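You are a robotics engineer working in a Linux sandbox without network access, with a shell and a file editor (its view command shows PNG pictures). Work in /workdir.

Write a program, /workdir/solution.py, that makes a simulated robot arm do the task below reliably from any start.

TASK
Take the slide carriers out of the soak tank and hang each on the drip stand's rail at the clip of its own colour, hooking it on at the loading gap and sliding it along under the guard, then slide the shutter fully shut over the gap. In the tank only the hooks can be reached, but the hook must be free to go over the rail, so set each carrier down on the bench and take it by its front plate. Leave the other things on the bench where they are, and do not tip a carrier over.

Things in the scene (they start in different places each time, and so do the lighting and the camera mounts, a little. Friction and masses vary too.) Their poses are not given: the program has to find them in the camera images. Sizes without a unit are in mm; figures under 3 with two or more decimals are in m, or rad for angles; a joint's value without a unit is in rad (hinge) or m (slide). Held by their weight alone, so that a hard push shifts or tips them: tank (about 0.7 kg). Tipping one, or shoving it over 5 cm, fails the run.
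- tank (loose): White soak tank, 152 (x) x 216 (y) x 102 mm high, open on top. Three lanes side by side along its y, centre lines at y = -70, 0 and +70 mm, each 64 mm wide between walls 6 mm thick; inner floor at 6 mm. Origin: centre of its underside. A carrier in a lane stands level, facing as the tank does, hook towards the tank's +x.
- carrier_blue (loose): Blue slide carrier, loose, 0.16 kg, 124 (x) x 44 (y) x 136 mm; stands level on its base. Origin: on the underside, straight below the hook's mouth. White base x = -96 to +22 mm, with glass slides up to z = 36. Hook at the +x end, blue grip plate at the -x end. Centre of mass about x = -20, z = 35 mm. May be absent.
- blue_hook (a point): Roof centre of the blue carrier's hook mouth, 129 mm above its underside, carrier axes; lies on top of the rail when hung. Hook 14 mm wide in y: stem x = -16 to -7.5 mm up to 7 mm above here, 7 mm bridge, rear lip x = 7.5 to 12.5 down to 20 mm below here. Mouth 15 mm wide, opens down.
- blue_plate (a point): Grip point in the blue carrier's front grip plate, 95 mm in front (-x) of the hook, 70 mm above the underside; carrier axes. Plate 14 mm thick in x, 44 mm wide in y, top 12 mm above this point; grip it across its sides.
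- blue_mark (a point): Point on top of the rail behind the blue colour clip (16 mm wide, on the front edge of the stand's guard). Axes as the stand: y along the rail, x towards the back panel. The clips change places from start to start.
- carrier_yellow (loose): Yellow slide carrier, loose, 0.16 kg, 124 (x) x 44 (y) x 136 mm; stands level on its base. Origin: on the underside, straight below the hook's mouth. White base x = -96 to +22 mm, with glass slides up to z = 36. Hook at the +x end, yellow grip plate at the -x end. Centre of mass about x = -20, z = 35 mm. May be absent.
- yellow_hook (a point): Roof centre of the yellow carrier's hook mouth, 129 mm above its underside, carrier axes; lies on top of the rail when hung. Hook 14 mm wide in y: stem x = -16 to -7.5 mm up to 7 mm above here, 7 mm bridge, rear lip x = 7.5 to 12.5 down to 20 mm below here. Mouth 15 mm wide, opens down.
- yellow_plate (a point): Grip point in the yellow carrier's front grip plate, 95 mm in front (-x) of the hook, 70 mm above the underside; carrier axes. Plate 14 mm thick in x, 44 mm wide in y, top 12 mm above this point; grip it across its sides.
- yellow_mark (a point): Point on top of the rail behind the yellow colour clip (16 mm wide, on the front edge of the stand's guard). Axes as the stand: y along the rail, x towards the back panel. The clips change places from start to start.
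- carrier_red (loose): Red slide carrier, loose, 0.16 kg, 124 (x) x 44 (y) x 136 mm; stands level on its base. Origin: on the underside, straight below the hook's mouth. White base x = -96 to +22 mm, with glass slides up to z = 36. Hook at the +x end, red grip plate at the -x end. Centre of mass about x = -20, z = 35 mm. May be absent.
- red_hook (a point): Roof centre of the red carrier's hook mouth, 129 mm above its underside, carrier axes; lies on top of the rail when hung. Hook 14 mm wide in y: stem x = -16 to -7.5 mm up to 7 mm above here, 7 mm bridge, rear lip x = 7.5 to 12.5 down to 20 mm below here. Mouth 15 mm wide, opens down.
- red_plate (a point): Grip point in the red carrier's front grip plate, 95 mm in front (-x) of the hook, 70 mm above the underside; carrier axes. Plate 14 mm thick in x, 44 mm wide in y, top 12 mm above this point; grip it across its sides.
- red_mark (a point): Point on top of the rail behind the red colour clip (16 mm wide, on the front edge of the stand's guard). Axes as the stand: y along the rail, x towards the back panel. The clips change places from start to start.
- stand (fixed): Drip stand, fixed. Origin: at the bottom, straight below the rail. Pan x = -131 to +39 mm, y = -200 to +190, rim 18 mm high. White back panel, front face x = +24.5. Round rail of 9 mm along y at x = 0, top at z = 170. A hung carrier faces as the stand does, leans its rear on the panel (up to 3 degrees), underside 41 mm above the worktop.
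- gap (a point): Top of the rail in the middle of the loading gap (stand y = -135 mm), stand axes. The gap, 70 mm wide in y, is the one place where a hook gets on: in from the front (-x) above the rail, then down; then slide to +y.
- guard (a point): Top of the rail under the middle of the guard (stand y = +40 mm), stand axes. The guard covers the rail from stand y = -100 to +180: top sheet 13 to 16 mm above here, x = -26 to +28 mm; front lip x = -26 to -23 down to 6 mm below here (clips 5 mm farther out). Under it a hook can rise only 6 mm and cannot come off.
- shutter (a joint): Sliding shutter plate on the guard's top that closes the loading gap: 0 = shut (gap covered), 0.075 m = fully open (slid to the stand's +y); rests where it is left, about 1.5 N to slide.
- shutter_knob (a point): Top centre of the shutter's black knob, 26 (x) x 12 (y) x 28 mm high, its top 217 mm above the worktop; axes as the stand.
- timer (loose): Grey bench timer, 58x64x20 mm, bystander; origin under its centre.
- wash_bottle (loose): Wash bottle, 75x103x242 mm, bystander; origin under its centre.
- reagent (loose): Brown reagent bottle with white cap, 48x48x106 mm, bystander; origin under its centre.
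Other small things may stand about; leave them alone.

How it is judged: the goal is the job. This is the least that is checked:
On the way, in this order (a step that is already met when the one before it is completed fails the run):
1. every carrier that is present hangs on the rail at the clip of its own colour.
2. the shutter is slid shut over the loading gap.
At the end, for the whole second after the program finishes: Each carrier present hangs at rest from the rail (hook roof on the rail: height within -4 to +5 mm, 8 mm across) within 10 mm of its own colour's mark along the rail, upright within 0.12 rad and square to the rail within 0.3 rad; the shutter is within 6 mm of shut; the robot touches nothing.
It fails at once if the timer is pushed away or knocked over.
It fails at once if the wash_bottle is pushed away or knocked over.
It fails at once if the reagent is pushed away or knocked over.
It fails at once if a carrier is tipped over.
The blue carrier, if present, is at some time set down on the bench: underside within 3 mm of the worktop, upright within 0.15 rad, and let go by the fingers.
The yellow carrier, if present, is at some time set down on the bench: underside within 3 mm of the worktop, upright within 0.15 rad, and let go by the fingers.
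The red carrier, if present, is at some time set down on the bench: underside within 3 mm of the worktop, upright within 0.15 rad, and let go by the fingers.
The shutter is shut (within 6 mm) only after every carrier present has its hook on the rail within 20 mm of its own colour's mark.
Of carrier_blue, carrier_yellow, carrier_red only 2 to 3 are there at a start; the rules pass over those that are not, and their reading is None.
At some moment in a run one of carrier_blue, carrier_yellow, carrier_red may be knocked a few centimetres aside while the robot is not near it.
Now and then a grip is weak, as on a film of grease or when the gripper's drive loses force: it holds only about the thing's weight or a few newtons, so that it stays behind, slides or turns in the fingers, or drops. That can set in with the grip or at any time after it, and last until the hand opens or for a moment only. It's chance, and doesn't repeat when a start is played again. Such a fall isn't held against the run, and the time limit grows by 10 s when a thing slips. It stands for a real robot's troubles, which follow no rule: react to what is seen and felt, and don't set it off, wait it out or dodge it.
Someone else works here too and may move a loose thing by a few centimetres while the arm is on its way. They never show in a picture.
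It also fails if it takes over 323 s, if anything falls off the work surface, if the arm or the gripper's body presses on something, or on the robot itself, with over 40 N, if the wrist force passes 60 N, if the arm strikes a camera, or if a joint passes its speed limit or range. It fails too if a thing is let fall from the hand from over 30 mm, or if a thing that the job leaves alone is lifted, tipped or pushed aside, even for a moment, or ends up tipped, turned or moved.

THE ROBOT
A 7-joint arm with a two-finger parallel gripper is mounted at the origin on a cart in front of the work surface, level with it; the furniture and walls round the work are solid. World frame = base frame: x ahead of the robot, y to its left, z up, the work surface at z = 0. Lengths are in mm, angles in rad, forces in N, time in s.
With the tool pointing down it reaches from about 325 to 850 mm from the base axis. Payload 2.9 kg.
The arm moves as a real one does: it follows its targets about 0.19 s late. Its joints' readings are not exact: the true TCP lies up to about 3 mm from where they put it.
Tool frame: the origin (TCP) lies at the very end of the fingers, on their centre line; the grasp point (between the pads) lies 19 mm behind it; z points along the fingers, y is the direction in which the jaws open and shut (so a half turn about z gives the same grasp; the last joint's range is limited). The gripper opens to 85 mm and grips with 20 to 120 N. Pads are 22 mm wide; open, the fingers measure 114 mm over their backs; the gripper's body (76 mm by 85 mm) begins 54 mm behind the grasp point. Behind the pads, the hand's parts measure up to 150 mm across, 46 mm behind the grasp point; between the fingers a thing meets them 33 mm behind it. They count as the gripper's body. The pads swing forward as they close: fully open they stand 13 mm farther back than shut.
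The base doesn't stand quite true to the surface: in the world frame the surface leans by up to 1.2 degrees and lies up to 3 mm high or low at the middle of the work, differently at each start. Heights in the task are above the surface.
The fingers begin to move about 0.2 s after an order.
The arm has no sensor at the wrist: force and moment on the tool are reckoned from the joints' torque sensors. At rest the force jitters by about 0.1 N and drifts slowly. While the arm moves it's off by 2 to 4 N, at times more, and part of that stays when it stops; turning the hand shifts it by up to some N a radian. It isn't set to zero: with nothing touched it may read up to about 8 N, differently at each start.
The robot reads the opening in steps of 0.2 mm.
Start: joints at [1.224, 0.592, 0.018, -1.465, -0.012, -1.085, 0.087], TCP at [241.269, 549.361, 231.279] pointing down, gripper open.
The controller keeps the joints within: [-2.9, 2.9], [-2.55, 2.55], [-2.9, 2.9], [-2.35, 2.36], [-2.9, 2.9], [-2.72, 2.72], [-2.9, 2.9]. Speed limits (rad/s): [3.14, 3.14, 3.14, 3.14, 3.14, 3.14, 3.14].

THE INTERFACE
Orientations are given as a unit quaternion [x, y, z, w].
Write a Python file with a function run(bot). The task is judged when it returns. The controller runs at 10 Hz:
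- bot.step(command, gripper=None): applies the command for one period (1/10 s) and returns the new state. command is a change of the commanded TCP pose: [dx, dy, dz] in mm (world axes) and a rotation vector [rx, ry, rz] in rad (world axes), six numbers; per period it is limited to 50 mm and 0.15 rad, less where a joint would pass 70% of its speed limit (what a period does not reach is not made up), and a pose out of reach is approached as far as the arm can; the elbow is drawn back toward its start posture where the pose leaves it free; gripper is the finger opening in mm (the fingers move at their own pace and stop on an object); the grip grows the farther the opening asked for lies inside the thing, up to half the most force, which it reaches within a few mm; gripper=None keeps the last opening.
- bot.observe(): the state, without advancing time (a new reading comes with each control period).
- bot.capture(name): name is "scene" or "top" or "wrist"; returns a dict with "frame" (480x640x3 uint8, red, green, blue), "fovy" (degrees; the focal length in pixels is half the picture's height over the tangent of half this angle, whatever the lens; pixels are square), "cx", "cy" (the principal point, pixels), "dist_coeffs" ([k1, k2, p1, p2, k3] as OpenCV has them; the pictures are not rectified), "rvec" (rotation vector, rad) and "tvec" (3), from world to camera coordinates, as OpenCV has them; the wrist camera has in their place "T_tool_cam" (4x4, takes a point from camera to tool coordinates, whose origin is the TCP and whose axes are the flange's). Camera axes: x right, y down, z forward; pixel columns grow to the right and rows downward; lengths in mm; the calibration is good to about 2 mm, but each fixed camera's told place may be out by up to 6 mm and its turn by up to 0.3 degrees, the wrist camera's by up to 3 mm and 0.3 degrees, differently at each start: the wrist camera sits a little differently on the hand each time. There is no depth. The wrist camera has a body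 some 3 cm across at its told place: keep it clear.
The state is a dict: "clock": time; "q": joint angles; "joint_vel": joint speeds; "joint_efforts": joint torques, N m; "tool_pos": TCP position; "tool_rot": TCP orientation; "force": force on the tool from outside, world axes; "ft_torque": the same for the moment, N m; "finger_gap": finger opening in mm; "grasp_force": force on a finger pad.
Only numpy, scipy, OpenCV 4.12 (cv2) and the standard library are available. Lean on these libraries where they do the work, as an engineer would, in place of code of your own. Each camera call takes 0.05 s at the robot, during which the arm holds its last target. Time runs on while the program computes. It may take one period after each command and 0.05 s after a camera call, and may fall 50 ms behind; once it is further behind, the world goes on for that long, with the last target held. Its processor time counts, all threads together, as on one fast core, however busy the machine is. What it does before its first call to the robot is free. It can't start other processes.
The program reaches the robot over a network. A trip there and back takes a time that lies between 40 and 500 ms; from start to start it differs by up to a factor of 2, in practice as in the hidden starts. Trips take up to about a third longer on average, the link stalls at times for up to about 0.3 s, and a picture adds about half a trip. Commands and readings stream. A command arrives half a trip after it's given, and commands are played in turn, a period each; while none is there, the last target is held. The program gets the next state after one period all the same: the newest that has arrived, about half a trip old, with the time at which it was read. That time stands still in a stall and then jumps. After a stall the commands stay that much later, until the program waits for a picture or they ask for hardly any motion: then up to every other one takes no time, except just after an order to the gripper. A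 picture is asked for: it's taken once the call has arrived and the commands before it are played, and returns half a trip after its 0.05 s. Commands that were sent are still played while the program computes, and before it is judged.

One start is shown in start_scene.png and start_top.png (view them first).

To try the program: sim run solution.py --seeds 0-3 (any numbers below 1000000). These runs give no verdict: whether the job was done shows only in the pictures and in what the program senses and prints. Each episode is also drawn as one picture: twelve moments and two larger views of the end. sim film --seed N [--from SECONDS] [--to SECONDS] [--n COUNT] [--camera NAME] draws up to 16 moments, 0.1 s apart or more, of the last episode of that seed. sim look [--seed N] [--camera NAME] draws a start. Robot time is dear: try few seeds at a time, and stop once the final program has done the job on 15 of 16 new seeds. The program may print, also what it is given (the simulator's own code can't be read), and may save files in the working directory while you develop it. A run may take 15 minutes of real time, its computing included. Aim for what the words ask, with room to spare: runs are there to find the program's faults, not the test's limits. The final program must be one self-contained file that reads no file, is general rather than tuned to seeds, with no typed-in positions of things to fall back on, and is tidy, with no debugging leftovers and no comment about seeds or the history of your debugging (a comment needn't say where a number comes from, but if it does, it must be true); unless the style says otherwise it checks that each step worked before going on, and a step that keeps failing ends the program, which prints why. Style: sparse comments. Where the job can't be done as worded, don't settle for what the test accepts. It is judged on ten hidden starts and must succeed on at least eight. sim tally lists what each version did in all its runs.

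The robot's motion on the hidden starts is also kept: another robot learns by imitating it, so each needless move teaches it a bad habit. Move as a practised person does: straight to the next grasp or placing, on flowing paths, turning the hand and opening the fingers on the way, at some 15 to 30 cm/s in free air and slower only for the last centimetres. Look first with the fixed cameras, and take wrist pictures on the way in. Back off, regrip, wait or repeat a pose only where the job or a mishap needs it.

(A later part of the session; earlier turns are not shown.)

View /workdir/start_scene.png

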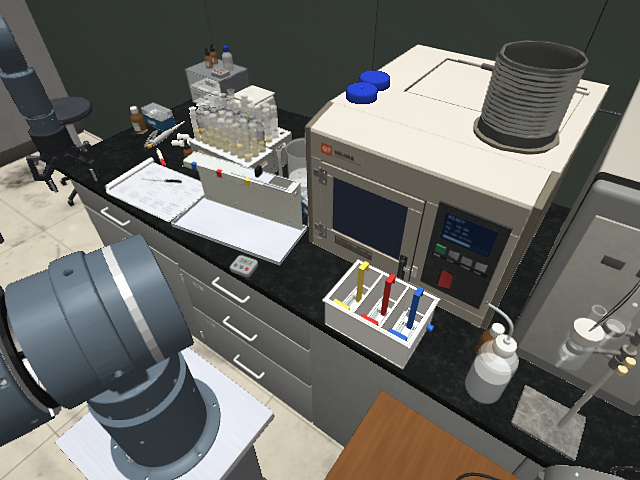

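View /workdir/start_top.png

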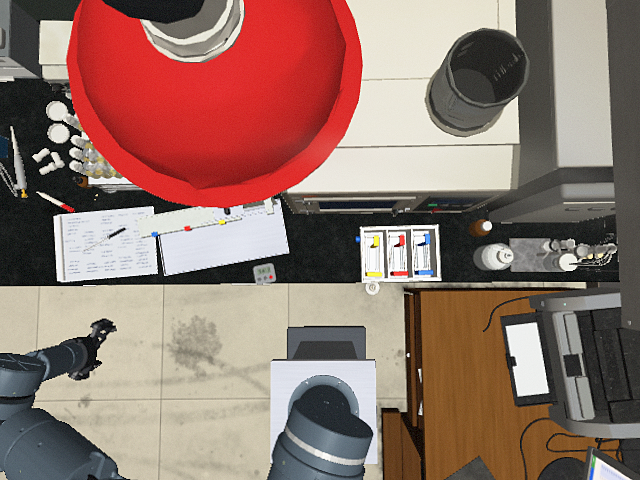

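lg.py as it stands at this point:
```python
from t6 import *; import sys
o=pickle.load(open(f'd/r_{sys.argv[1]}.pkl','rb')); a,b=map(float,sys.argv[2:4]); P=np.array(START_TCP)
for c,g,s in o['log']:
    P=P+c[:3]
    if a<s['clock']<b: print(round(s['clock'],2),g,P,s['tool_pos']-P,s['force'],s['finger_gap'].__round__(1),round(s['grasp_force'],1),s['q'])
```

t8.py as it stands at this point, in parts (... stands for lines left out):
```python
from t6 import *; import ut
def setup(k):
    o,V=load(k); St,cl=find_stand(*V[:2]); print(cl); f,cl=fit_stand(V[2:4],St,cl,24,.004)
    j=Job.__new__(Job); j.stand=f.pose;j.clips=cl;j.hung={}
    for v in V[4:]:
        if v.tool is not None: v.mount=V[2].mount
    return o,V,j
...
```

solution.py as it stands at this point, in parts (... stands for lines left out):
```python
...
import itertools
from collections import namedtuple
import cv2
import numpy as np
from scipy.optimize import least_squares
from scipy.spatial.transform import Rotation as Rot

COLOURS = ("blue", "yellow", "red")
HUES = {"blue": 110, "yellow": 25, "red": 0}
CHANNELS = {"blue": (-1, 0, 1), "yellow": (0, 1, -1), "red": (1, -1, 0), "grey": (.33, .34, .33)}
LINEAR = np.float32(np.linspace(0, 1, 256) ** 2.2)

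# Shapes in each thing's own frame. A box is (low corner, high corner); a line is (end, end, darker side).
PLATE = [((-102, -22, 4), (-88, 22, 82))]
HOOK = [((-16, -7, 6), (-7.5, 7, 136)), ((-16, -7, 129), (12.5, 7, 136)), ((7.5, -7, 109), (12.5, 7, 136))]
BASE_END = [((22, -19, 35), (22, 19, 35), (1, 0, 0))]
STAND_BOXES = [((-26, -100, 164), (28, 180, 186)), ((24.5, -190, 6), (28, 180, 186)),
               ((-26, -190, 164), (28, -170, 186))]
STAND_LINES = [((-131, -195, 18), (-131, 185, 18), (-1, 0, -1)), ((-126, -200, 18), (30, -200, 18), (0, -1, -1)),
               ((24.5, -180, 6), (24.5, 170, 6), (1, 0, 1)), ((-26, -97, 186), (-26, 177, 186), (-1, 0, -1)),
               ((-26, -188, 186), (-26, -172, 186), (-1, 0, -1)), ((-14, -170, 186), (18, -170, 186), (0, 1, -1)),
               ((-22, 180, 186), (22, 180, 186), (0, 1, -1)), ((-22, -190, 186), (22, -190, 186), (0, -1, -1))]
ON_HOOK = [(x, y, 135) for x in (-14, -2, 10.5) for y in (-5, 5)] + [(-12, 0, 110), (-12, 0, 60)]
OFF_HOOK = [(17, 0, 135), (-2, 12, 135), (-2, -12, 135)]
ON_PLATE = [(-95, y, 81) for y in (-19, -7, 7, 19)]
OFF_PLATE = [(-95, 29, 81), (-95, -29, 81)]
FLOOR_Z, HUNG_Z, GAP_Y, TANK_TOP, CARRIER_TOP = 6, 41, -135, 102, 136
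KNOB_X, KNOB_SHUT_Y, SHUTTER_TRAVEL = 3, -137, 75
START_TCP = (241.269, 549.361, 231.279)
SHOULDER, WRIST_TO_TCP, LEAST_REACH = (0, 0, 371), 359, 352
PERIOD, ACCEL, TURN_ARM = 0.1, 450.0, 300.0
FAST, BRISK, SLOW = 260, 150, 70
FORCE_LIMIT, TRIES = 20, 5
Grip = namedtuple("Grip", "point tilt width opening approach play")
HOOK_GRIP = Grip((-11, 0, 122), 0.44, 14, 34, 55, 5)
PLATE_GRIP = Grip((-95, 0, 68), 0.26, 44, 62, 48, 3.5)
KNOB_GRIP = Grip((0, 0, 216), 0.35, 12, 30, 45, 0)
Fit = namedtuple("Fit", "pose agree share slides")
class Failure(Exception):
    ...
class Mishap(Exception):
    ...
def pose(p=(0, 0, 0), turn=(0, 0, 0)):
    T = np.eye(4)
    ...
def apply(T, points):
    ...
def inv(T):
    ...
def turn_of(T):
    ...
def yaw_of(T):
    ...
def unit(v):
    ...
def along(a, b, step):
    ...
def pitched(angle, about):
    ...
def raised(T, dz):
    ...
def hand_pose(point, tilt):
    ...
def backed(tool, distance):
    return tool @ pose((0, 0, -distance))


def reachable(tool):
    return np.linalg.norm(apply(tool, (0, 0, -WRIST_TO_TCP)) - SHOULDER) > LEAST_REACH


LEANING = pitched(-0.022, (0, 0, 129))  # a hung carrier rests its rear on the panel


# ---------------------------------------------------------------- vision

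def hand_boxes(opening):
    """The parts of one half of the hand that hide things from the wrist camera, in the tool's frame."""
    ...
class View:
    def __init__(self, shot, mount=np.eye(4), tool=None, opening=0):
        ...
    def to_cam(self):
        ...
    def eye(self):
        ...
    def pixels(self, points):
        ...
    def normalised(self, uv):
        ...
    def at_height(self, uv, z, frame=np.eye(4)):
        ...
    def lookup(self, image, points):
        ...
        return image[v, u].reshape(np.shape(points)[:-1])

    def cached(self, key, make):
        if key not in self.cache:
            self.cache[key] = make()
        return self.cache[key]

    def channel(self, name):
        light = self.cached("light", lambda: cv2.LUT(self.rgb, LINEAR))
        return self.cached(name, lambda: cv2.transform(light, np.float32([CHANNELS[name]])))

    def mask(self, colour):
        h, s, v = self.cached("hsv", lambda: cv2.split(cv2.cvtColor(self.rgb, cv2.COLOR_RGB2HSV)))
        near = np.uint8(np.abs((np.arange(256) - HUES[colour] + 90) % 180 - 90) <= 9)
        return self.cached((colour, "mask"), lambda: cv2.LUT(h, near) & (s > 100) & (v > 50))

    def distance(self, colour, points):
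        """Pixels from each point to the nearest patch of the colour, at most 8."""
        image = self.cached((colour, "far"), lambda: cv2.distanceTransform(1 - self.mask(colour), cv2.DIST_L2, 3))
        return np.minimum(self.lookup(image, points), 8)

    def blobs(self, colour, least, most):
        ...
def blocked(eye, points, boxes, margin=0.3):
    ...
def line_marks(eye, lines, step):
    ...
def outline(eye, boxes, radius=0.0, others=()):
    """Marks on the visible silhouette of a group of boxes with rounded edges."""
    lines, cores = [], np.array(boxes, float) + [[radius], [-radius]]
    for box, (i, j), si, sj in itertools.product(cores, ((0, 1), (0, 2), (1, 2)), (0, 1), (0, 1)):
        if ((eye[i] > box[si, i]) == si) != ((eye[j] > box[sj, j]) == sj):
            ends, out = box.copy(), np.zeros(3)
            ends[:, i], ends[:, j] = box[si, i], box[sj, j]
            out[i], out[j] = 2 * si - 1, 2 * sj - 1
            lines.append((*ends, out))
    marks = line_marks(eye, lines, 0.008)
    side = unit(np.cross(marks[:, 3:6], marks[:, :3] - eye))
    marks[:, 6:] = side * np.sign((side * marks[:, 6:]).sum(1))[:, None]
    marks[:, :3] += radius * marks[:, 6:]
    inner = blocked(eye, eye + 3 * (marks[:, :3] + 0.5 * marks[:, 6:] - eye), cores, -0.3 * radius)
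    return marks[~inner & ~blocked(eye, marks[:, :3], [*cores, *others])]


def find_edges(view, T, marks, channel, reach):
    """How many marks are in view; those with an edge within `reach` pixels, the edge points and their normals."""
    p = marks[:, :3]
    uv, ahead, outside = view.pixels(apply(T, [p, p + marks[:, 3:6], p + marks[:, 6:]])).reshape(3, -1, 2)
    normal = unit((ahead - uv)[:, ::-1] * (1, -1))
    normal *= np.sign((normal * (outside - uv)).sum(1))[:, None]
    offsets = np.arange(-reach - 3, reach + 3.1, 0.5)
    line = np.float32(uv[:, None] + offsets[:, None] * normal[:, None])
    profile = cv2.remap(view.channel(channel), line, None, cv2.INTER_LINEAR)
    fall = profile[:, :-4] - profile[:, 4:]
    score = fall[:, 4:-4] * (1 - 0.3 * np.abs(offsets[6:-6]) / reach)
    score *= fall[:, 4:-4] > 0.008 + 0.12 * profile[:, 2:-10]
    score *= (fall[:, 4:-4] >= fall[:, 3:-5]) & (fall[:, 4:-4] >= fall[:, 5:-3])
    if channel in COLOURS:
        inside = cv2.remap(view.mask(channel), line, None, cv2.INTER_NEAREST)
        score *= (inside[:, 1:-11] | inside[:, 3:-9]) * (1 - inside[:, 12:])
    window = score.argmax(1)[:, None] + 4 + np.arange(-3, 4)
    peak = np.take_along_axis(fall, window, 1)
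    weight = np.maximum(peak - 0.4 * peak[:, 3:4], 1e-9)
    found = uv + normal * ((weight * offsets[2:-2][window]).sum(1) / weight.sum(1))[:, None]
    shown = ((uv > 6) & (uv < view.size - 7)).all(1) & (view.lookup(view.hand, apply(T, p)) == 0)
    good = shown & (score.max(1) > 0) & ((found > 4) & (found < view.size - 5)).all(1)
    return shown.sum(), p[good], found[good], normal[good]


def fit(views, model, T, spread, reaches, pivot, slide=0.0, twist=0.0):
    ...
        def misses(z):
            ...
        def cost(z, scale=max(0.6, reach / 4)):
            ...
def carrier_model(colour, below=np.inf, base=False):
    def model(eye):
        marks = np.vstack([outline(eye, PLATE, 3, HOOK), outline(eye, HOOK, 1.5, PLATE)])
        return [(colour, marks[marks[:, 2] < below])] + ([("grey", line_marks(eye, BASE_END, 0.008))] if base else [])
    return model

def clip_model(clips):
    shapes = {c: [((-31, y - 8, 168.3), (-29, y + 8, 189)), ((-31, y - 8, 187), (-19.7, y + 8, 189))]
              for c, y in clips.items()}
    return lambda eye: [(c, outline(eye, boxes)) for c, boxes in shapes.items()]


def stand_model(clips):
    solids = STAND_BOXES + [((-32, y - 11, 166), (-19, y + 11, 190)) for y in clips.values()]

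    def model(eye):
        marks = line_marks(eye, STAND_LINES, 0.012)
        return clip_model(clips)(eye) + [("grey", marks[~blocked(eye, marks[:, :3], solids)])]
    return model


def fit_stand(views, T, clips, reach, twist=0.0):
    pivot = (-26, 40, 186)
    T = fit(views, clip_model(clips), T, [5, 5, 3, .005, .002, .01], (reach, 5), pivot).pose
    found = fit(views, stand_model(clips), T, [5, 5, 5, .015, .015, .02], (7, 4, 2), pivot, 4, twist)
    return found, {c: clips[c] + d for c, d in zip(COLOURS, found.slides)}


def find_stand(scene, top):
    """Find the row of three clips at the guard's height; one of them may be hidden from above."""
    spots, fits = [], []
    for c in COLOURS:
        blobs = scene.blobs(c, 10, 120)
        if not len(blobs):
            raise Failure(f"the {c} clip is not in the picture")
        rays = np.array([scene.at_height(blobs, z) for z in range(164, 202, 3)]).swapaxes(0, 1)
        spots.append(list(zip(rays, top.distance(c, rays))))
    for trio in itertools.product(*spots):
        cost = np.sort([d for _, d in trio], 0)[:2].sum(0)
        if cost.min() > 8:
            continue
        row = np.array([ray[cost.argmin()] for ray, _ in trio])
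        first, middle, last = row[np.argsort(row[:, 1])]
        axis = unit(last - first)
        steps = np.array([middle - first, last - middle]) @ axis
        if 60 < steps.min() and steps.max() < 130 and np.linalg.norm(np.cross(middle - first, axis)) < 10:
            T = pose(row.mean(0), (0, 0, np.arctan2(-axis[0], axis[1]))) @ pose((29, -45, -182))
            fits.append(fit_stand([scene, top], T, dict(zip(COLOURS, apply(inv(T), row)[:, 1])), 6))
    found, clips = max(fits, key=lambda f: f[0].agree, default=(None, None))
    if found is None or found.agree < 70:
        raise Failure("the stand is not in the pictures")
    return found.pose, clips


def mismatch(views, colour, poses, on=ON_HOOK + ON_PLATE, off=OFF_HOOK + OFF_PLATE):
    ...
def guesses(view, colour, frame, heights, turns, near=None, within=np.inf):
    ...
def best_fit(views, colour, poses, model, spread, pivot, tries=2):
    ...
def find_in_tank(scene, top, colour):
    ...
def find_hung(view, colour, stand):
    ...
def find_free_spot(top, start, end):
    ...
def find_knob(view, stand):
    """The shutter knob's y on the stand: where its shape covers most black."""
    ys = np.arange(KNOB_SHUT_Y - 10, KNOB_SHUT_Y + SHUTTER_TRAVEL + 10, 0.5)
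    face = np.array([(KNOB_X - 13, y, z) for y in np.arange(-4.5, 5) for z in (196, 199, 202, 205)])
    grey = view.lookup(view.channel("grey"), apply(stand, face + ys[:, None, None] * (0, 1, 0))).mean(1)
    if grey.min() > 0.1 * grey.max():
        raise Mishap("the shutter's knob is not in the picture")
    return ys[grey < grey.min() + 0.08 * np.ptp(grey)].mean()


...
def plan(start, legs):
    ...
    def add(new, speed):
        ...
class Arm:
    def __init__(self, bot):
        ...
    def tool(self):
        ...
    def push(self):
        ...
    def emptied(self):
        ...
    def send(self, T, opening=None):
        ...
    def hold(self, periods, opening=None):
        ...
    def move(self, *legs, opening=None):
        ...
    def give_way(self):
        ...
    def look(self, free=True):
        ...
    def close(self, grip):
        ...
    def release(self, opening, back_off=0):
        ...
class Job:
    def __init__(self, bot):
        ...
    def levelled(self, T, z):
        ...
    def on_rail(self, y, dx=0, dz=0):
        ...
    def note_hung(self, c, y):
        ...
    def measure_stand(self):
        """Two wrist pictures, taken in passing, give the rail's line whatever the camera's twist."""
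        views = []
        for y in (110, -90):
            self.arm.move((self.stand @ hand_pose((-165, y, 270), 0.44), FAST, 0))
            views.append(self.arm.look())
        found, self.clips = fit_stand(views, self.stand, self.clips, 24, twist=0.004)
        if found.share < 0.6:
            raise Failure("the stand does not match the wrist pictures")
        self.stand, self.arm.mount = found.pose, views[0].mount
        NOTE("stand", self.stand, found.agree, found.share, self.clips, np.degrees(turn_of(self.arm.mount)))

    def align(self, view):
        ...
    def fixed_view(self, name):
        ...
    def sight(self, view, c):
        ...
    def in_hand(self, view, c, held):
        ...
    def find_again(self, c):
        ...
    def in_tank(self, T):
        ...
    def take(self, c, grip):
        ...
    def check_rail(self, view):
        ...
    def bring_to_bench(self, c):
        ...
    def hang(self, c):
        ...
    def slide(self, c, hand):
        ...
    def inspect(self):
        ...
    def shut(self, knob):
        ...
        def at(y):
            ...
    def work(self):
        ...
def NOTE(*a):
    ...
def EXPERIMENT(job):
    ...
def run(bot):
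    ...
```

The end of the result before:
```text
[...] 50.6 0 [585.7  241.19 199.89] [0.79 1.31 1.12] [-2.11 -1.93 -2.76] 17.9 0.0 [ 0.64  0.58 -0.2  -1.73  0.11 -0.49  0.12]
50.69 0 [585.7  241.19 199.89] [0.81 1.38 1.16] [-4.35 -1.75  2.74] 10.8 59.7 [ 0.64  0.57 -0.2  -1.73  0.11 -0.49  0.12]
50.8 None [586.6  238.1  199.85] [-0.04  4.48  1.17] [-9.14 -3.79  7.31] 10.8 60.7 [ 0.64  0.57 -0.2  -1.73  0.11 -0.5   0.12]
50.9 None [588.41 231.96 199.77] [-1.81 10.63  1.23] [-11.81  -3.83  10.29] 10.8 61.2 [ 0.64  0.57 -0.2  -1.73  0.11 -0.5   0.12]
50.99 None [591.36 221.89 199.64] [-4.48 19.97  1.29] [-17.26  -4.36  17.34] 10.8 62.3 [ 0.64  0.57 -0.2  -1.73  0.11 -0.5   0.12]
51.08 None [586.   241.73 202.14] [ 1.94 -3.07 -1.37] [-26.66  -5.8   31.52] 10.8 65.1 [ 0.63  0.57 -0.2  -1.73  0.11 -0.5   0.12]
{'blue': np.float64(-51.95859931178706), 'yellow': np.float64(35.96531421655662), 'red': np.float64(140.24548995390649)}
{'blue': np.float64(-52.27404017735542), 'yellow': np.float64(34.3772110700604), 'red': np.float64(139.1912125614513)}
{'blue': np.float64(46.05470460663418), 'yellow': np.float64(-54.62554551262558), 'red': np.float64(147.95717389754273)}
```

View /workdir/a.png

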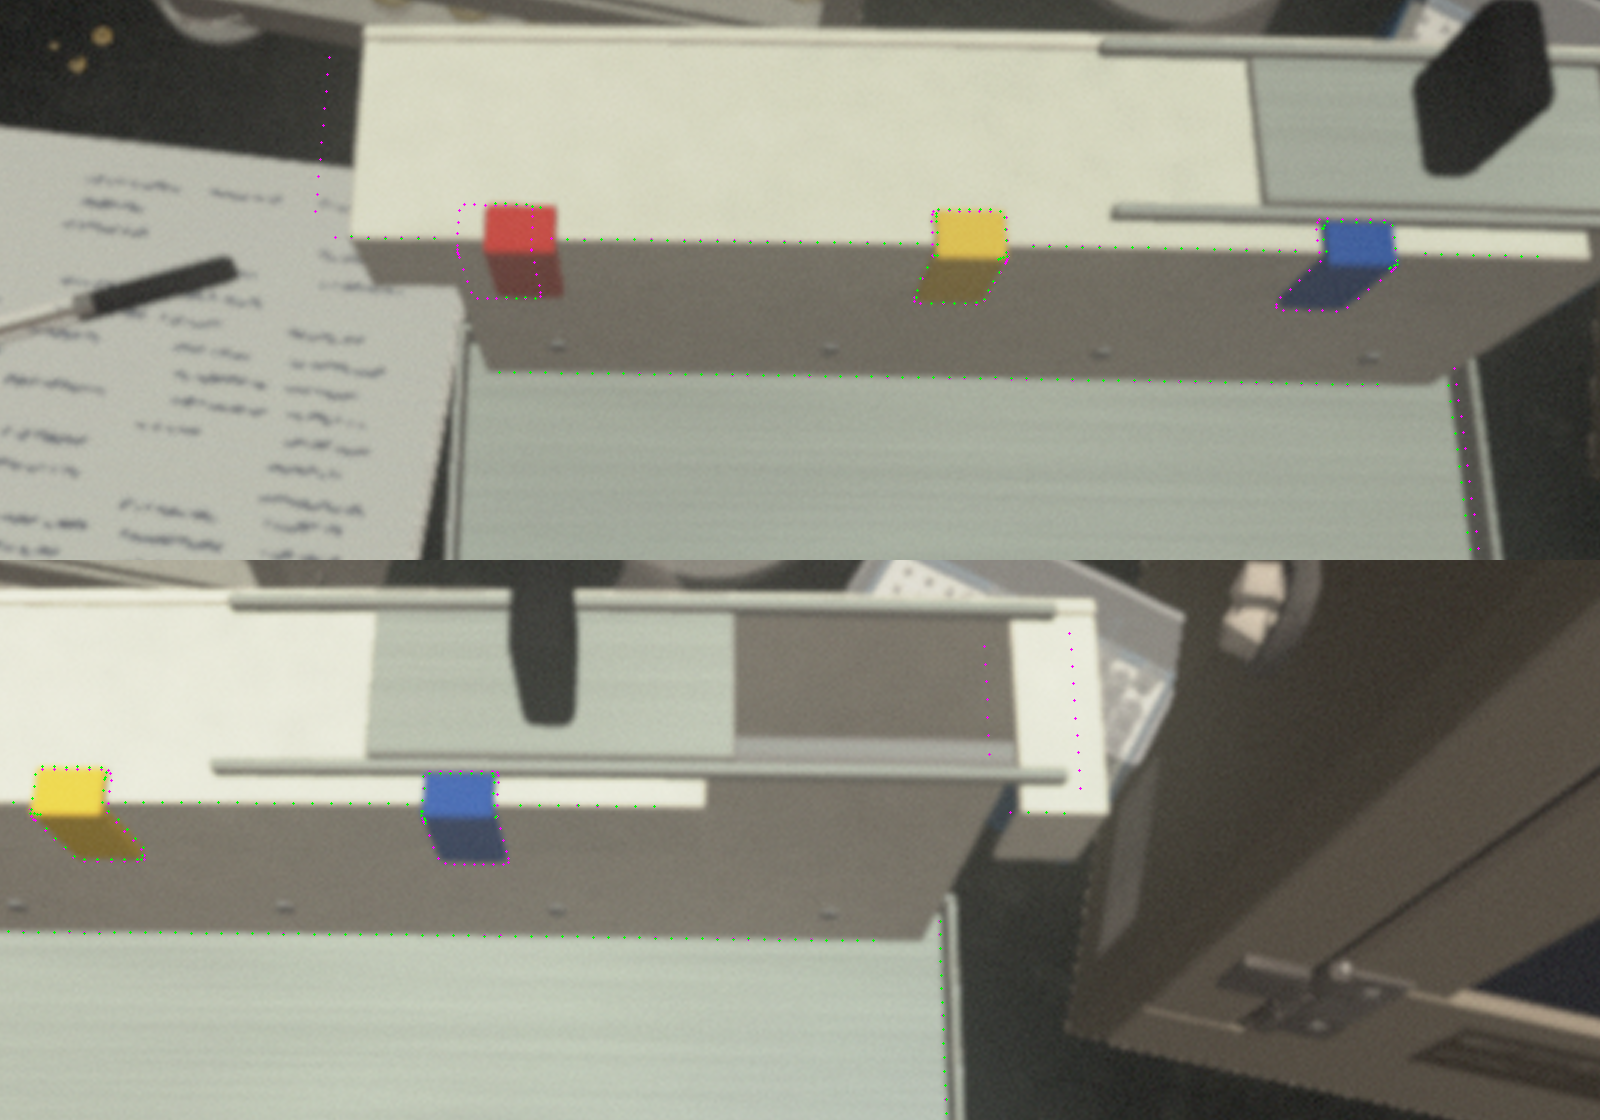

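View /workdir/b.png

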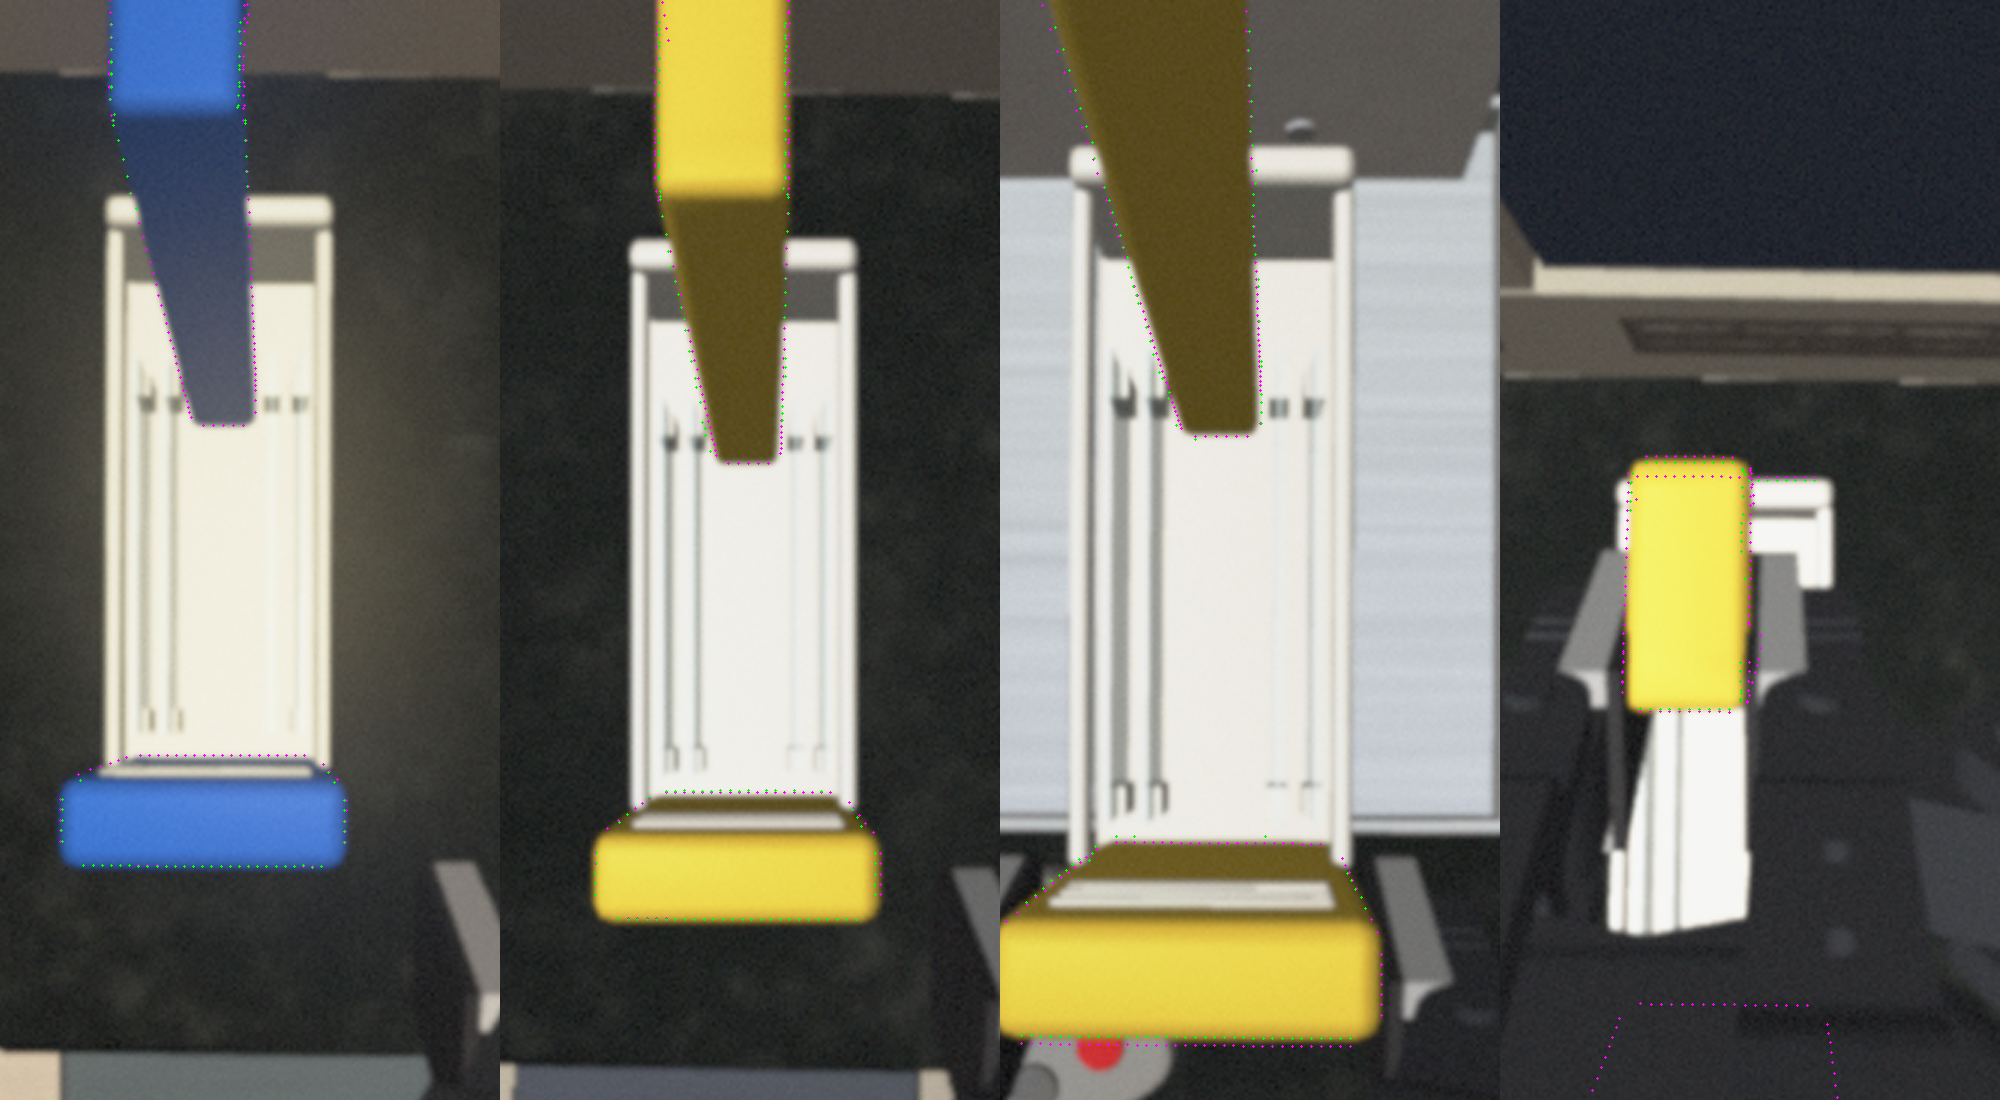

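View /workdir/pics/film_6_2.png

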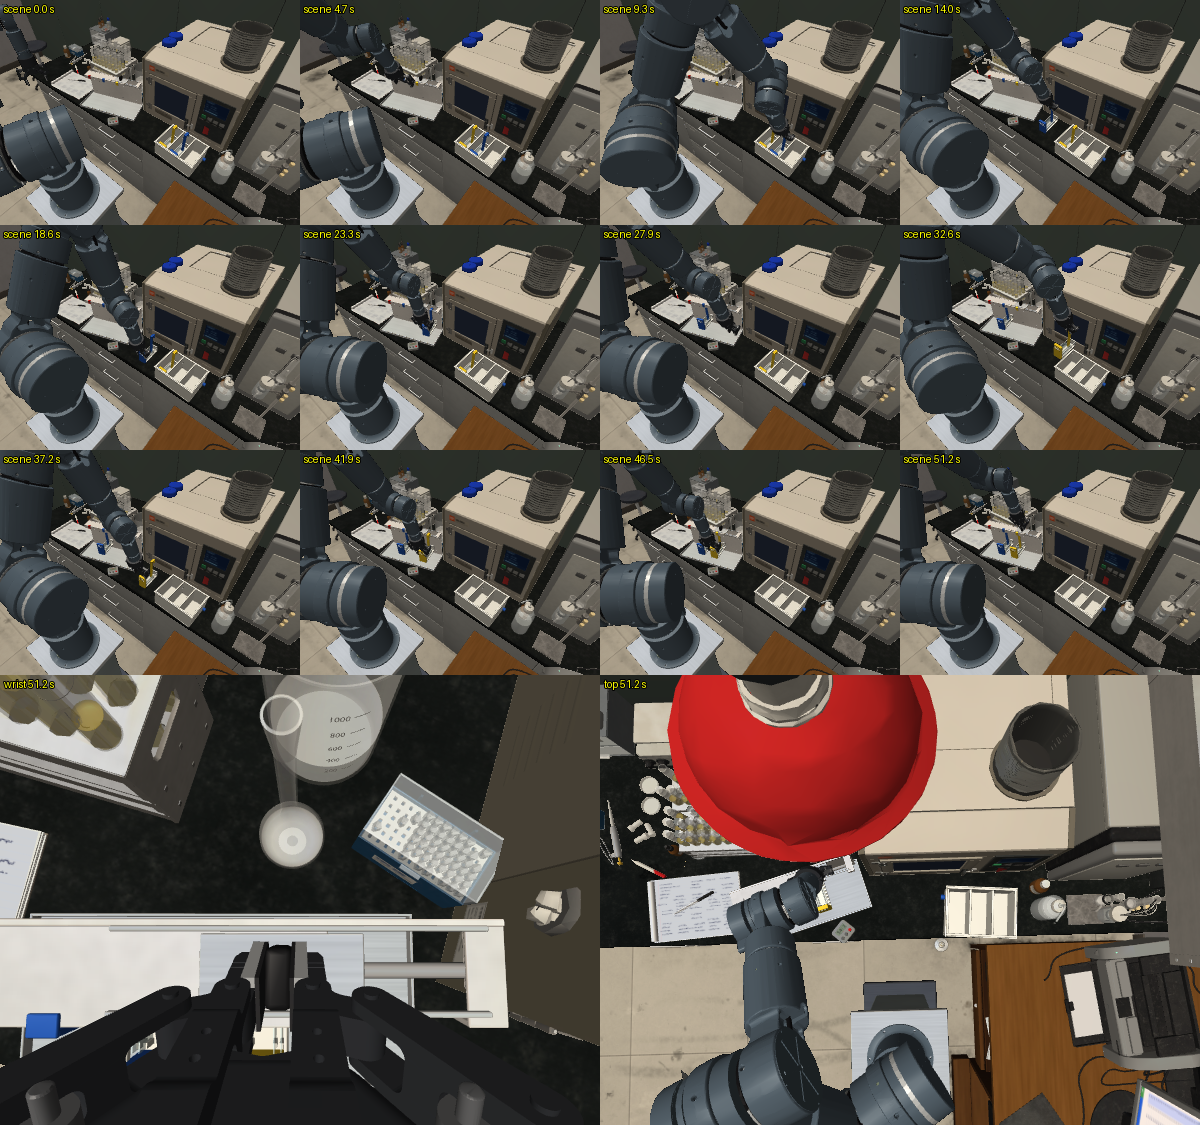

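```bash
cd /workdir; python3 - <<'E'
s=open('solution.py').read()
def sub(a,b,new):
    global s
    i=s.index(a); j=s.index(b,i) if b else len(s); s=s[:i]+new+s[j:]
def rep(a,b):
    global s
    assert a in s,a
    s=s.replace(a,b)
sub("CHANNELS =","LINEAR","")
sub("STAND_LINES =","ON_HOOK",'''STAND_LINES = [((-131, -195, 18), (-131, 185, 18), (-1, 0, -1)), ((24.5, -180, 6), (24.5, 170, 6), (1, 0, 1)),
               ((-26, -97, 186), (-26, 177, 186), (-1, 0, -1)), ((-26, -188, 186), (-26, -172, 186), (-1, 0, -1))]
GUARD_ENDS = [((-22, 180, 186), (22, 180, 186), (0, 1, -1)), ((-14, -170, 186), (18, -170, 186), (0, 1, -1)),
              ((-22, -190, 186), (22, -190, 186), (0, -1, -1))]
PAN_END = [((-126, -200, 18), (30, -200, 18), (0, -1, -1))]
''')
sub("    def channel(self","    def distance",'''    @property
    def light(self):
        return self.cached("light", lambda: cv2.LUT(self.rgb, LINEAR))

    def tint(self, colour):
        """Saturation where the hue is that of the colour, zero elsewhere."""
        h, s, v = self.cached("hsv", lambda: cv2.split(cv2.cvtColor(self.rgb, cv2.COLOR_RGB2HSV)))
        near = np.uint8(np.abs((np.arange(256) - HUES[colour] + 90) % 180 - 90) <= 10)
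        return self.cached((colour, "tint"), lambda: s * (cv2.LUT(h, near) & (v > 45)))

    def mask(self, colour):
        return np.uint8(self.tint(colour) > 105)

''')
sub("    profile = cv2.remap","    window = score",'''    profile = cv2.remap(view.light, line, None, cv2.INTER_LINEAR)
    change, brightness = profile[:, :-4] - profile[:, 4:], profile.mean(2)
    if channel == "grey":
        fall = change.mean(2)
        valid = fall[:, 4:-4] > 0.008 + 0.12 * brightness[:, 2:-10]
    else:
        fall, tint = np.linalg.norm(change, axis=2), cv2.remap(view.tint(channel), line, None, cv2.INTER_LINEAR)
        inside = np.maximum(tint[:, :-12], tint[:, 3:-9])
        valid = (fall[:, 4:-4] > 0.012) & (inside > 45) & (tint[:, 12:] < 0.6 * inside)
    valid &= (fall[:, 4:-4] >= fall[:, 3:-5]) & (fall[:, 4:-4] >= fall[:, 5:-3])
    strength = fall[:, 4:-4] if channel == "grey" else inside + 1.0 * fall[:, 4:-4]
    score = valid * strength * (1 - 0.3 * np.abs(offsets[6:-6]) / reach)
''')
rep('''    found = uv + normal * ((weight * offsets[2:-2][window]).sum(1) / weight.sum(1))[:, None]
''','''    offset = (weight * offsets[2:-2][window]).sum(1) / weight.sum(1)
    if channel != "grey" and view.tool is not None:  # a lit rim darkens before it ends
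        offset += RIM * (np.take_along_axis(change.mean(2), window[:, 3:4], 1)[:, 0] > 0)
    found = uv + normal * offset[:, None]
''')
rep("LINEAR =","RIM = 0.7\nLINEAR =")
rep('''        return [(colour, marks[marks[:, 2] < below])] + ([("grey", line_marks(eye, BASE_END, 0.008))] if base else [])
''','''        end = line_marks(eye, BASE_END, 0.004)
        end = end[~blocked(eye, end[:, :3], HOOK, -1.5) & base]
        return [(colour, marks[marks[:, 2] < below]), ("grey", end)]
''')
rep("def stand_model(clips):","def stand_model(clips, lines=STAND_LINES + GUARD_ENDS + PAN_END):")
rep("marks = line_marks(eye, STAND_LINES, 0.012)","marks = line_marks(eye, lines, 0.008)")
sub("def fit_stand","def find_stand",'''def fit_stand(views, T, clips, reach, ends, twist=0.0):
    """The stand's fit and its clips' places: first by the clips, then by its ends, then by all its edges."""
    pivot, spread = (-26, 40, 186), [5, 8, 5, .015, .015, .02]
    for lines, freedom, reaches, slide, turn in ((None, [5, 5, 3, .005, .002, .01], (reach, 5), 2, 0),
                                                 (ends, [1, 10, 1, 0, 0, 0], (reach, 5), 10, 0),
                                                 (STAND_LINES + GUARD_ENDS + PAN_END, spread, (5, 3, 2), 4, twist)):
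        found = fit(views, stand_model(clips, lines) if lines else clip_model(clips), T, freedom, reaches, pivot, slide, turn)
        T, clips = found.pose, {c: clips[c] + d for c, d in zip(COLOURS, found.slides)}
    return found, clips


''')
rep("apply(inv(T), row)[:, 1])), 6))","apply(inv(T), row)[:, 1])), 6, GUARD_ENDS + PAN_END))")
rep("self.clips, 24, twist=0.004)","self.clips, 24, GUARD_ENDS, twist=0.004)")
rep('''view.lookup(view.channel("grey"), apply(stand, face + ys[:, None, None] * (0, 1, 0))).mean(1)''','''view.lookup(view.light[..., 1], apply(stand, face + ys[:, None, None] * (0, 1, 0))).mean(1)''')
rep("pitched(-0.022,","pitched(-0.045,")
open('solution.py','w').write(s)
t=open('t8.py').read().replace("cl,24,.004)","cl,24,GUARD_ENDS,.004); print(f.agree,f.share,f.pose[:3,3],np.degrees(turn_of(f.pose)),np.degrees(turn_of(V[2].mount)),np.round(list(cl.values()),1))").replace("print(cl); ","print(np.round(list(cl.values()),1)); ")
open('t8.py','w').write(t)
E
cat > t9.py <<'E'
from t8 import *
import types,sys
D={k:setup(k) for k in (1,2,3)}
def bite(o,i0):
    for c,g,s in o['log'][i0:]:
        if s['grasp_force']>25: return pose(s['tool_pos'],Rot.from_quat(s['tool_rot']).as_rotvec())
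items=[(2,'red',4,HOOK_GRIP,[5]),(2,'blue',10,HOOK_GRIP,[11]),(3,'blue',4,HOOK_GRIP,[5]),(3,'yellow',10,HOOK_GRIP,[11]),
 (2,'red',6,PLATE_GRIP,[7,8,9]),(2,'blue',12,PLATE_GRIP,[]),(3,'blue',6,PLATE_GRIP,[7,8,9]),(3,'yellow',12,PLATE_GRIP,[14,15,16])]
S.NOTE=lambda tag,T,*a:print('   ',tag,*(() if T is None else (apply(T,(0,0,129))-(0,0,129),np.degrees(turn_of(T)))),*[round(float(x),2) for x in a[1:4]])
for S.RIM in map(float,sys.argv[1:]):
  print('RIM',S.RIM)
  for k,c,i,g,hs in items:
    o,V,j=D[k]; print(k,c,g.width)
    j.at={c:j.levelled(V[i].tool@pose((0,0,g.approach))@inv(hand_pose(g.point,g.tilt)),6 if g is HOOK_GRIP else 0)}
    T=j.sight(V[i],c); j.arm=types.SimpleNamespace(holding=g,push=0,state={'grasp_force':0})
    for h in hs: j.in_hand(V[h],c,inv(bite(o,o['pics'][i][3]))@T)
E
python3 t9.py 0 0.7; python3 lg.py 3 9.4 10.8;python3 lg.py 3 23.4 27
```

```text
[-46.2  34.9 139.6]
812 0.9678188319427891 [560.74 323.85  -1.05] [ 0.1   1.03 11.29] [-0.02  0.13  0.19] [-46.2  40.4 139.5]
[-46.2  34.9 139.6]
811 0.9631828978622328 [560.76 323.82  -1.05] [ 0.09  1.02 11.26] [-0.02  0.12  0.17] [-46.2  40.4 139.4]
[ 42.6 -51.1 151.9]
812 0.9598108747044918 [558.17 304.85   2.89] [ 0.77 -0.27 16.36] [0.02 0.25 0.43] [ 39.5 -52.8 139.6]
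RIM 0.0
2 red 14
    sight [-5.51  0.99  0.  ] [-0.   -0.    0.85] 89.0 0.9
    hand [ 2.23  1.62 -2.15] [ 0.26  0.04 -0.55] 82.0 0.88 3.1
2 blue 14
    sight [-2.53  3.32  0.  ] [ 0.   -0.    0.32] 92.0 0.88
    hand [ 1.86  1.15 -2.77] [ 0.08 -0.1  -0.5 ] 81.0 0.87 3.6
3 blue 14
    sight [-5.14 -7.69  0.  ] [-0.  -0.  -0.8] 84.0 0.86
    hand [ 0.36  0.51 -3.28] [ 0.16 -0.32 -1.8 ] 80.0 0.82 3.96
3 yellow 14
    sight [-0.39 -4.62  0.  ] [-0.    0.   -0.44] 87.0 0.82
    hand [-0.18  1.21 -2.81] [ 0.16 -0.12 -1.46] 84.0 0.86 3.02
2 red 44
    sight [2.08 1.58 0.  ] [-0.   -0.    0.32] 133.0 0.86
    hand [ 1.6  -0.12  0.5 ] [ 0.24  0.52 -1.22] 167.0 0.94 1.68
    hand [ 1.53 -0.13  0.55] [ 0.24  0.48 -1.22] 166.0 0.94 1.62
    hand [ 1.27 -0.15 -0.1 ] [ 0.23  0.37 -1.22] 171.0 0.97 1.27
2 blue 44
    sight [1.6  0.67 0.  ] [ 0.   -0.   -0.02] 97.0 0.63
3 blue 44
    sight [-6.96 -3.24  0.  ] [-0.   -0.    0.61] 133.0 0.76
    hand [ 1.24 -0.22  0.08] [0.23 0.36 0.11] 163.0 0.96 1.24
    hand [ 1.27 -0.25  0.35] [0.28 0.37 0.26] 159.0 0.94 1.31
    hand [ 1.27 -0.26  0.05] [0.25 0.38 0.12] 161.0 0.95 1.27
3 yellow 44
    sight [-7.03 -3.52  0.  ] [-0.   -0.    0.42] 150.0 0.86
    hand [ 1.14 -0.23 -0.42] [ 0.25  0.37 -0.  ] 164.0 0.96 1.21
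    hand [ 1.16 -0.27 -0.76] [ 0.23  0.38 -0.2 ] 163.0 0.95 1.39
    hand [ 1.01 -0.28 -0.7 ] [ 0.26  0.31 -0.02] 167.0 0.98 1.23
RIM 0.7
2 red 14
    sight [-5.28  1.01  0.  ] [-0.   -0.    0.83] 93.0 0.93
    hand [ 2.03  1.43 -0.71] [ 0.22  0.23 -0.08] 81.0 0.86 2.15
2 blue 14
    sight [-2.35  3.22  0.  ] [ 0.   -0.    0.26] 96.0 0.92
    hand [ 1.73  1.11 -1.41] [ 0.08  0.08 -0.01] 82.0 0.87 2.23
3 blue 14
    sight [-5.   -7.64  0.  ] [ 0.    0.   -0.64] 85.0 0.86
    hand [ 0.27  0.34 -2.01] [ 0.16 -0.12 -1.44] 81.0 0.84 2.29
3 yellow 14
    sight [-0.17 -4.49  0.  ] [-0.    0.   -0.15] 90.0 0.83
    hand [-0.35  0.9  -1.38] [ 0.16  0.09 -1.18] 89.0 0.92 1.42
2 red 44
    sight [1.82 1.48 0.  ] [ 0.   -0.    0.21] 147.0 0.95
    hand [ 1.27 -0.1   0.55] [ 0.28  0.25 -0.96] 173.0 0.97 1.38
    hand [ 1.57 -0.03  0.59] [ 0.26  0.38 -0.92] 173.0 0.97 1.68
    hand [ 1.26 -0.09  0.34] [ 0.26  0.24 -1.  ] 175.0 0.98 1.3
2 blue 44
    sight [1.28 0.61 0.  ] [ 0.    0.   -0.05] 112.0 0.71
3 blue 44
    sight [-7.22 -3.3   0.  ] [-0.    0.    0.36] 149.0 0.86
    hand [ 1.25 -0.2   0.61] [0.23 0.23 0.24] 164.0 0.96 1.39
    hand [ 1.41 -0.24  0.7 ] [0.28 0.32 0.27] 168.0 0.98 1.58
    hand [ 1.31 -0.27  0.5 ] [0.27 0.28 0.24] 166.0 0.98 1.4
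3 yellow 44
    sight [-7.27 -3.58  0.  ] [ 0.  -0.   0.2] 160.0 0.92
    hand [ 1.04 -0.2   0.01] [0.25 0.19 0.2 ] 163.0 0.96 1.04
    hand [ 1.12 -0.15 -0.21] [0.19 0.23 0.12] 166.0 0.98 1.14
    hand [ 0.94 -0.19 -0.24] [0.23 0.16 0.19] 165.0 0.98 0.98
9.43 None [ 492.27 -269.4   105.88] [-6.26  0.66 11.93] [-2.95 -2.22 -2.36] 34.0 0.0 [-0.68  0.51  0.13 -2.04  0.61 -0.25 -1.03]
9.54 None [ 492.51 -269.42  105.36] [-3.65  0.45  6.73] [-3.36 -2.89 -2.46] 34.0 0.0 [-0.68  0.52  0.14 -2.04  0.62 -0.23 -1.03]
9.62 0 [ 492.51 -269.42  105.36] [-2.23  0.37  3.54] [-3.42 -2.41 -2.19] 34.0 0.0 [-0.68  0.53  0.14 -2.04  0.62 -0.23 -1.04]
9.74 0 [ 492.51 -269.42  105.36] [-0.89  0.23  0.71] [-3.04 -2.28 -2.17] 34.0 0.0 [-0.68  0.54  0.15 -2.04  0.62 -0.22 -1.04]
9.83 0 [ 492.51 -269.42  105.36] [-0.36  0.02  0.37] [-3.41 -2.06 -2.06] 34.0 0.0 [-0.68  0.54  0.15 -2.04  0.62 -0.22 -1.04]
9.94 0 [ 492.51 -269.42  105.36] [ 0.03 -0.12  0.48] [-3.51 -2.18 -2.52] 20.7 0.0 [-0.68  0.54  0.15 -2.04  0.62 -0.22 -1.04]
10.04 0 [ 492.51 -269.42  105.36] [ 0.3  -0.41  0.69] [-3.4  -2.27 -3.24] 12.9 58.5 [-0.68  0.54  0.15 -2.04  0.62 -0.22 -1.04]
10.14 None [ 492.5  -269.47  108.6 ] [ 0.43 -0.32 -2.61] [-4.1  -2.44 -0.71] 12.9 58.9 [-0.68  0.54  0.15 -2.04  0.62 -0.22 -1.04]
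10.22 None [ 492.5  -269.57  115.04] [ 0.45 -0.23 -9.05] [-4.43 -2.52 -0.49] 12.9 58.8 [-0.68  0.54  0.15 -2.04  0.62 -0.22 -1.04]
10.34 None [ 492.49 -269.74  125.78] [  0.47  -0.04 -19.79] [-4.12 -2.48 -0.93] 12.9 58.8 [-0.68  0.54  0.15 -2.04  0.62 -0.22 -1.04]
10.44 None [ 492.49 -269.98  140.71] [  0.6    0.05 -34.72] [-3.25 -0.81 -4.78] 12.9 58.5 [-0.68  0.54  0.15 -2.04  0.62 -0.22 -1.03]
10.54 None [ 492.47 -270.26  158.8 ] [ -1.39  -0.36 -50.13] [-2.76 -2.26 -7.15] 12.9 58.6 [-0.67  0.54  0.14 -2.03  0.61 -0.23 -1.02]
10.64 None [ 492.46 -270.57  178.19] [ -1.96   0.24 -58.58] [-2.25 -2.1  -8.09] 12.9 58.6 [-0.66  0.52  0.11 -2.02  0.59 -0.26 -1.  ]
10.74 None [ 492.45 -270.88  197.73] [ -0.27  -0.08 -61.3 ] [-1.35 -1.95 -7.36] 12.9 58.4 [-0.63  0.49  0.09 -2.01  0.57 -0.29 -0.97]
23.51 None [508.3  151.39  93.69] [ 1.27 -3.1   0.22] [-1.14 -2.23 -3.05] 43.0 61.2 [ 0.48  0.63 -0.15 -1.99  0.27 -0.27 -0.16]
23.61 None [506.5  157.52  93.77] [ 2.99 -9.26  0.1 ] [-1.1  -2.16 -3.12] 43.0 61.2 [ 0.48  0.63 -0.15 -1.99  0.27 -0.27 -0.16]
23.72 None [503.92 166.3   93.89] [  5.59 -18.02   0.01] [-0.99 -2.89 -2.87] 43.0 61.2 [ 0.48  0.63 -0.15 -1.99  0.27 -0.27 -0.16]
23.81 None [500.84 176.83  94.02] [  6.78 -23.94  -1.11] [-1.37 -4.24 -3.6 ] 43.0 61.2 [ 0.49  0.63 -0.15 -1.99  0.27 -0.27 -0.15]
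23.92 None [497.15 189.39  94.19] [  6.34 -28.79  -2.15] [-0.63 -4.14 -2.88] 43.0 61.2 [ 0.52  0.63 -0.16 -1.99  0.28 -0.27 -0.13]
24.02 None [493.04 203.43  94.37] [  6.72 -35.48  -2.37] [ 2.17 -4.07 -1.41] 43.0 61.4 [ 0.55  0.64 -0.17 -1.99  0.28 -0.27 -0.11]
24.12 None [488.83 217.79  94.55] [  8.33 -39.7   -2.22] [-0.68 -3.8  -4.03] 43.0 61.3 [ 0.58  0.64 -0.18 -1.98  0.28 -0.27 -0.09]
24.22 None [484.62 232.15  94.74] [  9.82 -41.18  -2.06] [ 0.05 -3.55 -4.2 ] 43.0 61.3 [ 0.62  0.65 -0.19 -1.98  0.28 -0.27 -0.06]
24.31 None [480.41 246.51  94.93] [ 11.36 -42.87  -1.94] [-0.73 -4.09 -4.9 ] 43.0 61.3 [ 0.66  0.65 -0.2  -1.97  0.28 -0.27 -0.03]
24.42 None [476.19 260.87  95.11] [ 12.59 -41.45  -1.64] [-1.19 -3.93 -4.9 ] 43.0 61.2 [ 0.7   0.66 -0.22 -1.96  0.28 -0.27  0.  ]
24.51 None [471.98 275.23  95.3 ] [ 13.54 -44.49  -1.75] [-0.4  -4.19 -5.34] 43.0 61.2 [ 0.74  0.67 -0.23 -1.95  0.28 -0.28  0.03]
24.62 None [467.97 288.93  95.47] [ 13.11 -43.97  -1.77] [-0.19 -4.25 -4.67] 43.0 61.2 [ 0.78  0.68 -0.24 -1.94  0.28 -0.29  0.06]
24.7 None [464.64 300.28  95.51] [ 12.96 -43.51  -1.75] [-0.55 -4.58 -5.25] 43.0 61.2 [ 0.81  0.69 -0.25 -1.93  0.28 -0.29  0.09]
24.81 None [462.33 308.16  95.32] [ 10.48 -35.83  -1.58] [-1.19 -4.35 -4.88] 43.0 61.2 [ 0.85  0.7  -0.27 -1.91  0.28 -0.3   0.13]
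24.9 None [460.93 312.95  95.03] [  7.86 -27.93  -1.42] [-0.33 -4.22 -4.4 ] 43.0 61.2 [ 0.88  0.71 -0.28 -1.9   0.28 -0.31  0.16]
25.01 None [460.26 315.22  94.86] [  4.05 -17.44  -1.53] [-0.9  -3.83 -4.6 ] 43.0 61.3 [ 0.92  0.71 -0.28 -1.89  0.28 -0.32  0.19]
25.06 None [460.11 315.76  94.82] [  2.95 -13.62  -1.25] [-0.86 -3.77 -5.31] 43.0 61.3 [ 0.93  0.72 -0.29 -1.88  0.28 -0.32  0.2 ]
25.22 None [460.11 315.76  94.82] [ 0.91 -4.24 -0.61] [-0.51 -3.45 -6.09] 43.0 61.3 [ 0.95  0.72 -0.29 -1.87  0.27 -0.33  0.22]
25.32 None [460.11 315.76  94.82] [ 0.32 -1.74 -0.4 ] [-0.72 -3.46 -6.6 ] 43.0 61.3 [ 0.95  0.73 -0.29 -1.87  0.26 -0.33  0.24]
25.42 62 [460.11 315.76  94.82] [ 0.49 -1.29 -0.03] [-0.88 -3.34 -6.36] 43.0 61.3 [ 0.96  0.73 -0.29 -1.87  0.26 -0.33  0.24]
25.51 62 [460.11 315.76  94.82] [ 0.95 -1.78  0.09] [-1.33 -3.14 -6.28] 43.0 61.3 [ 0.96  0.73 -0.29 -1.87  0.25 -0.33  0.25]
25.6 62 [460.11 315.76  94.82] [ 1.39 -1.93  0.34] [-1.52 -2.9  -6.21] 43.0 61.3 [ 0.96  0.73 -0.29 -1.87  0.25 -0.33  0.25]
25.72 62 [460.11 315.76  94.82] [ 2.02 -2.05  0.64] [-1.46 -3.07 -4.88] 51.3 0.0 [ 0.96  0.73 -0.29 -1.87  0.25 -0.33  0.25]
25.82 None [459.3  315.49  97.94] [ 1.67  0.25 -3.35] [-0.81 -2.95 -4.56] 61.8 0.0 [ 0.96  0.73 -0.29 -1.87  0.24 -0.33  0.26]
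25.92 None [457.7  314.94 104.12] [ 2.65  2.38 -9.98] [-0.24 -3.53 -4.16] 62.0 0.0 [ 0.96  0.73 -0.29 -1.87  0.24 -0.33  0.26]
26.02 None [455.04 314.03 114.44] [  5.14   3.93 -20.5 ] [-0.31 -3.36 -4.09] 62.0 0.0 [ 0.96  0.73 -0.28 -1.87  0.23 -0.33  0.27]
26.12 None [451.48 312.7  128.23] [  8.66   4.61 -31.92] [ 0.03 -3.03 -5.49] 62.0 0.0 [ 0.96  0.72 -0.28 -1.87  0.23 -0.33  0.27]
26.22 None [447.61 310.09 143.48] [  9.8    5.77 -41.51] [-0.25 -2.59 -6.13] 62.0 0.0 [ 0.96  0.71 -0.28 -1.87  0.22 -0.35  0.28]
26.31 None [444.26 304.15 157.56] [ 10.81  11.05 -45.99] [-1.38 -2.45 -7.54] 62.0 0.0 [ 0.96  0.69 -0.29 -1.88  0.22 -0.36  0.28]
26.37 None [442.15 293.57 168.01] [ 11.76  20.4  -48.27] [-1.45 -2.3  -6.48] 62.0 0.0 [ 0.97  0.67 -0.3  -1.88  0.21 -0.38  0.29]
26.37 None [441.6  279.5  173.41] [ 12.32  34.48 -53.66] [-1.45 -2.3  -6.48] 62.0 0.0 [ 0.97  0.67 -0.3  -1.88  0.21 -0.38  0.29]
26.61 34 [442.25 263.31 174.69] [  3.75  41.89 -19.57] [-1.77 -2.4  -5.8 ] 62.0 0.0 [ 1.    0.6  -0.33 -1.89  0.19 -0.43  0.31]
26.72 34 [443.55 244.44 174.18] [ 0.32 52.15 -8.14] [-1.83 -2.18 -4.75] 62.0 0.0 [ 1.    0.57 -0.35 -1.9   0.18 -0.44  0.31]
26.82 34 [445.15 222.33 173.27] [-4.16 64.57 -2.36] [-1.43 -1.13 -3.38] 62.0 0.0 [ 1.    0.56 -0.36 -1.92  0.18 -0.45  0.31]
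26.91 34 [446.9  198.28 172.28] [-9.55 74.83 -0.22] [-2.01 -0.89 -3.7 ] 59.5 0.0 [ 0.99  0.54 -0.36 -1.94  0.18 -0.45  0.29]
```

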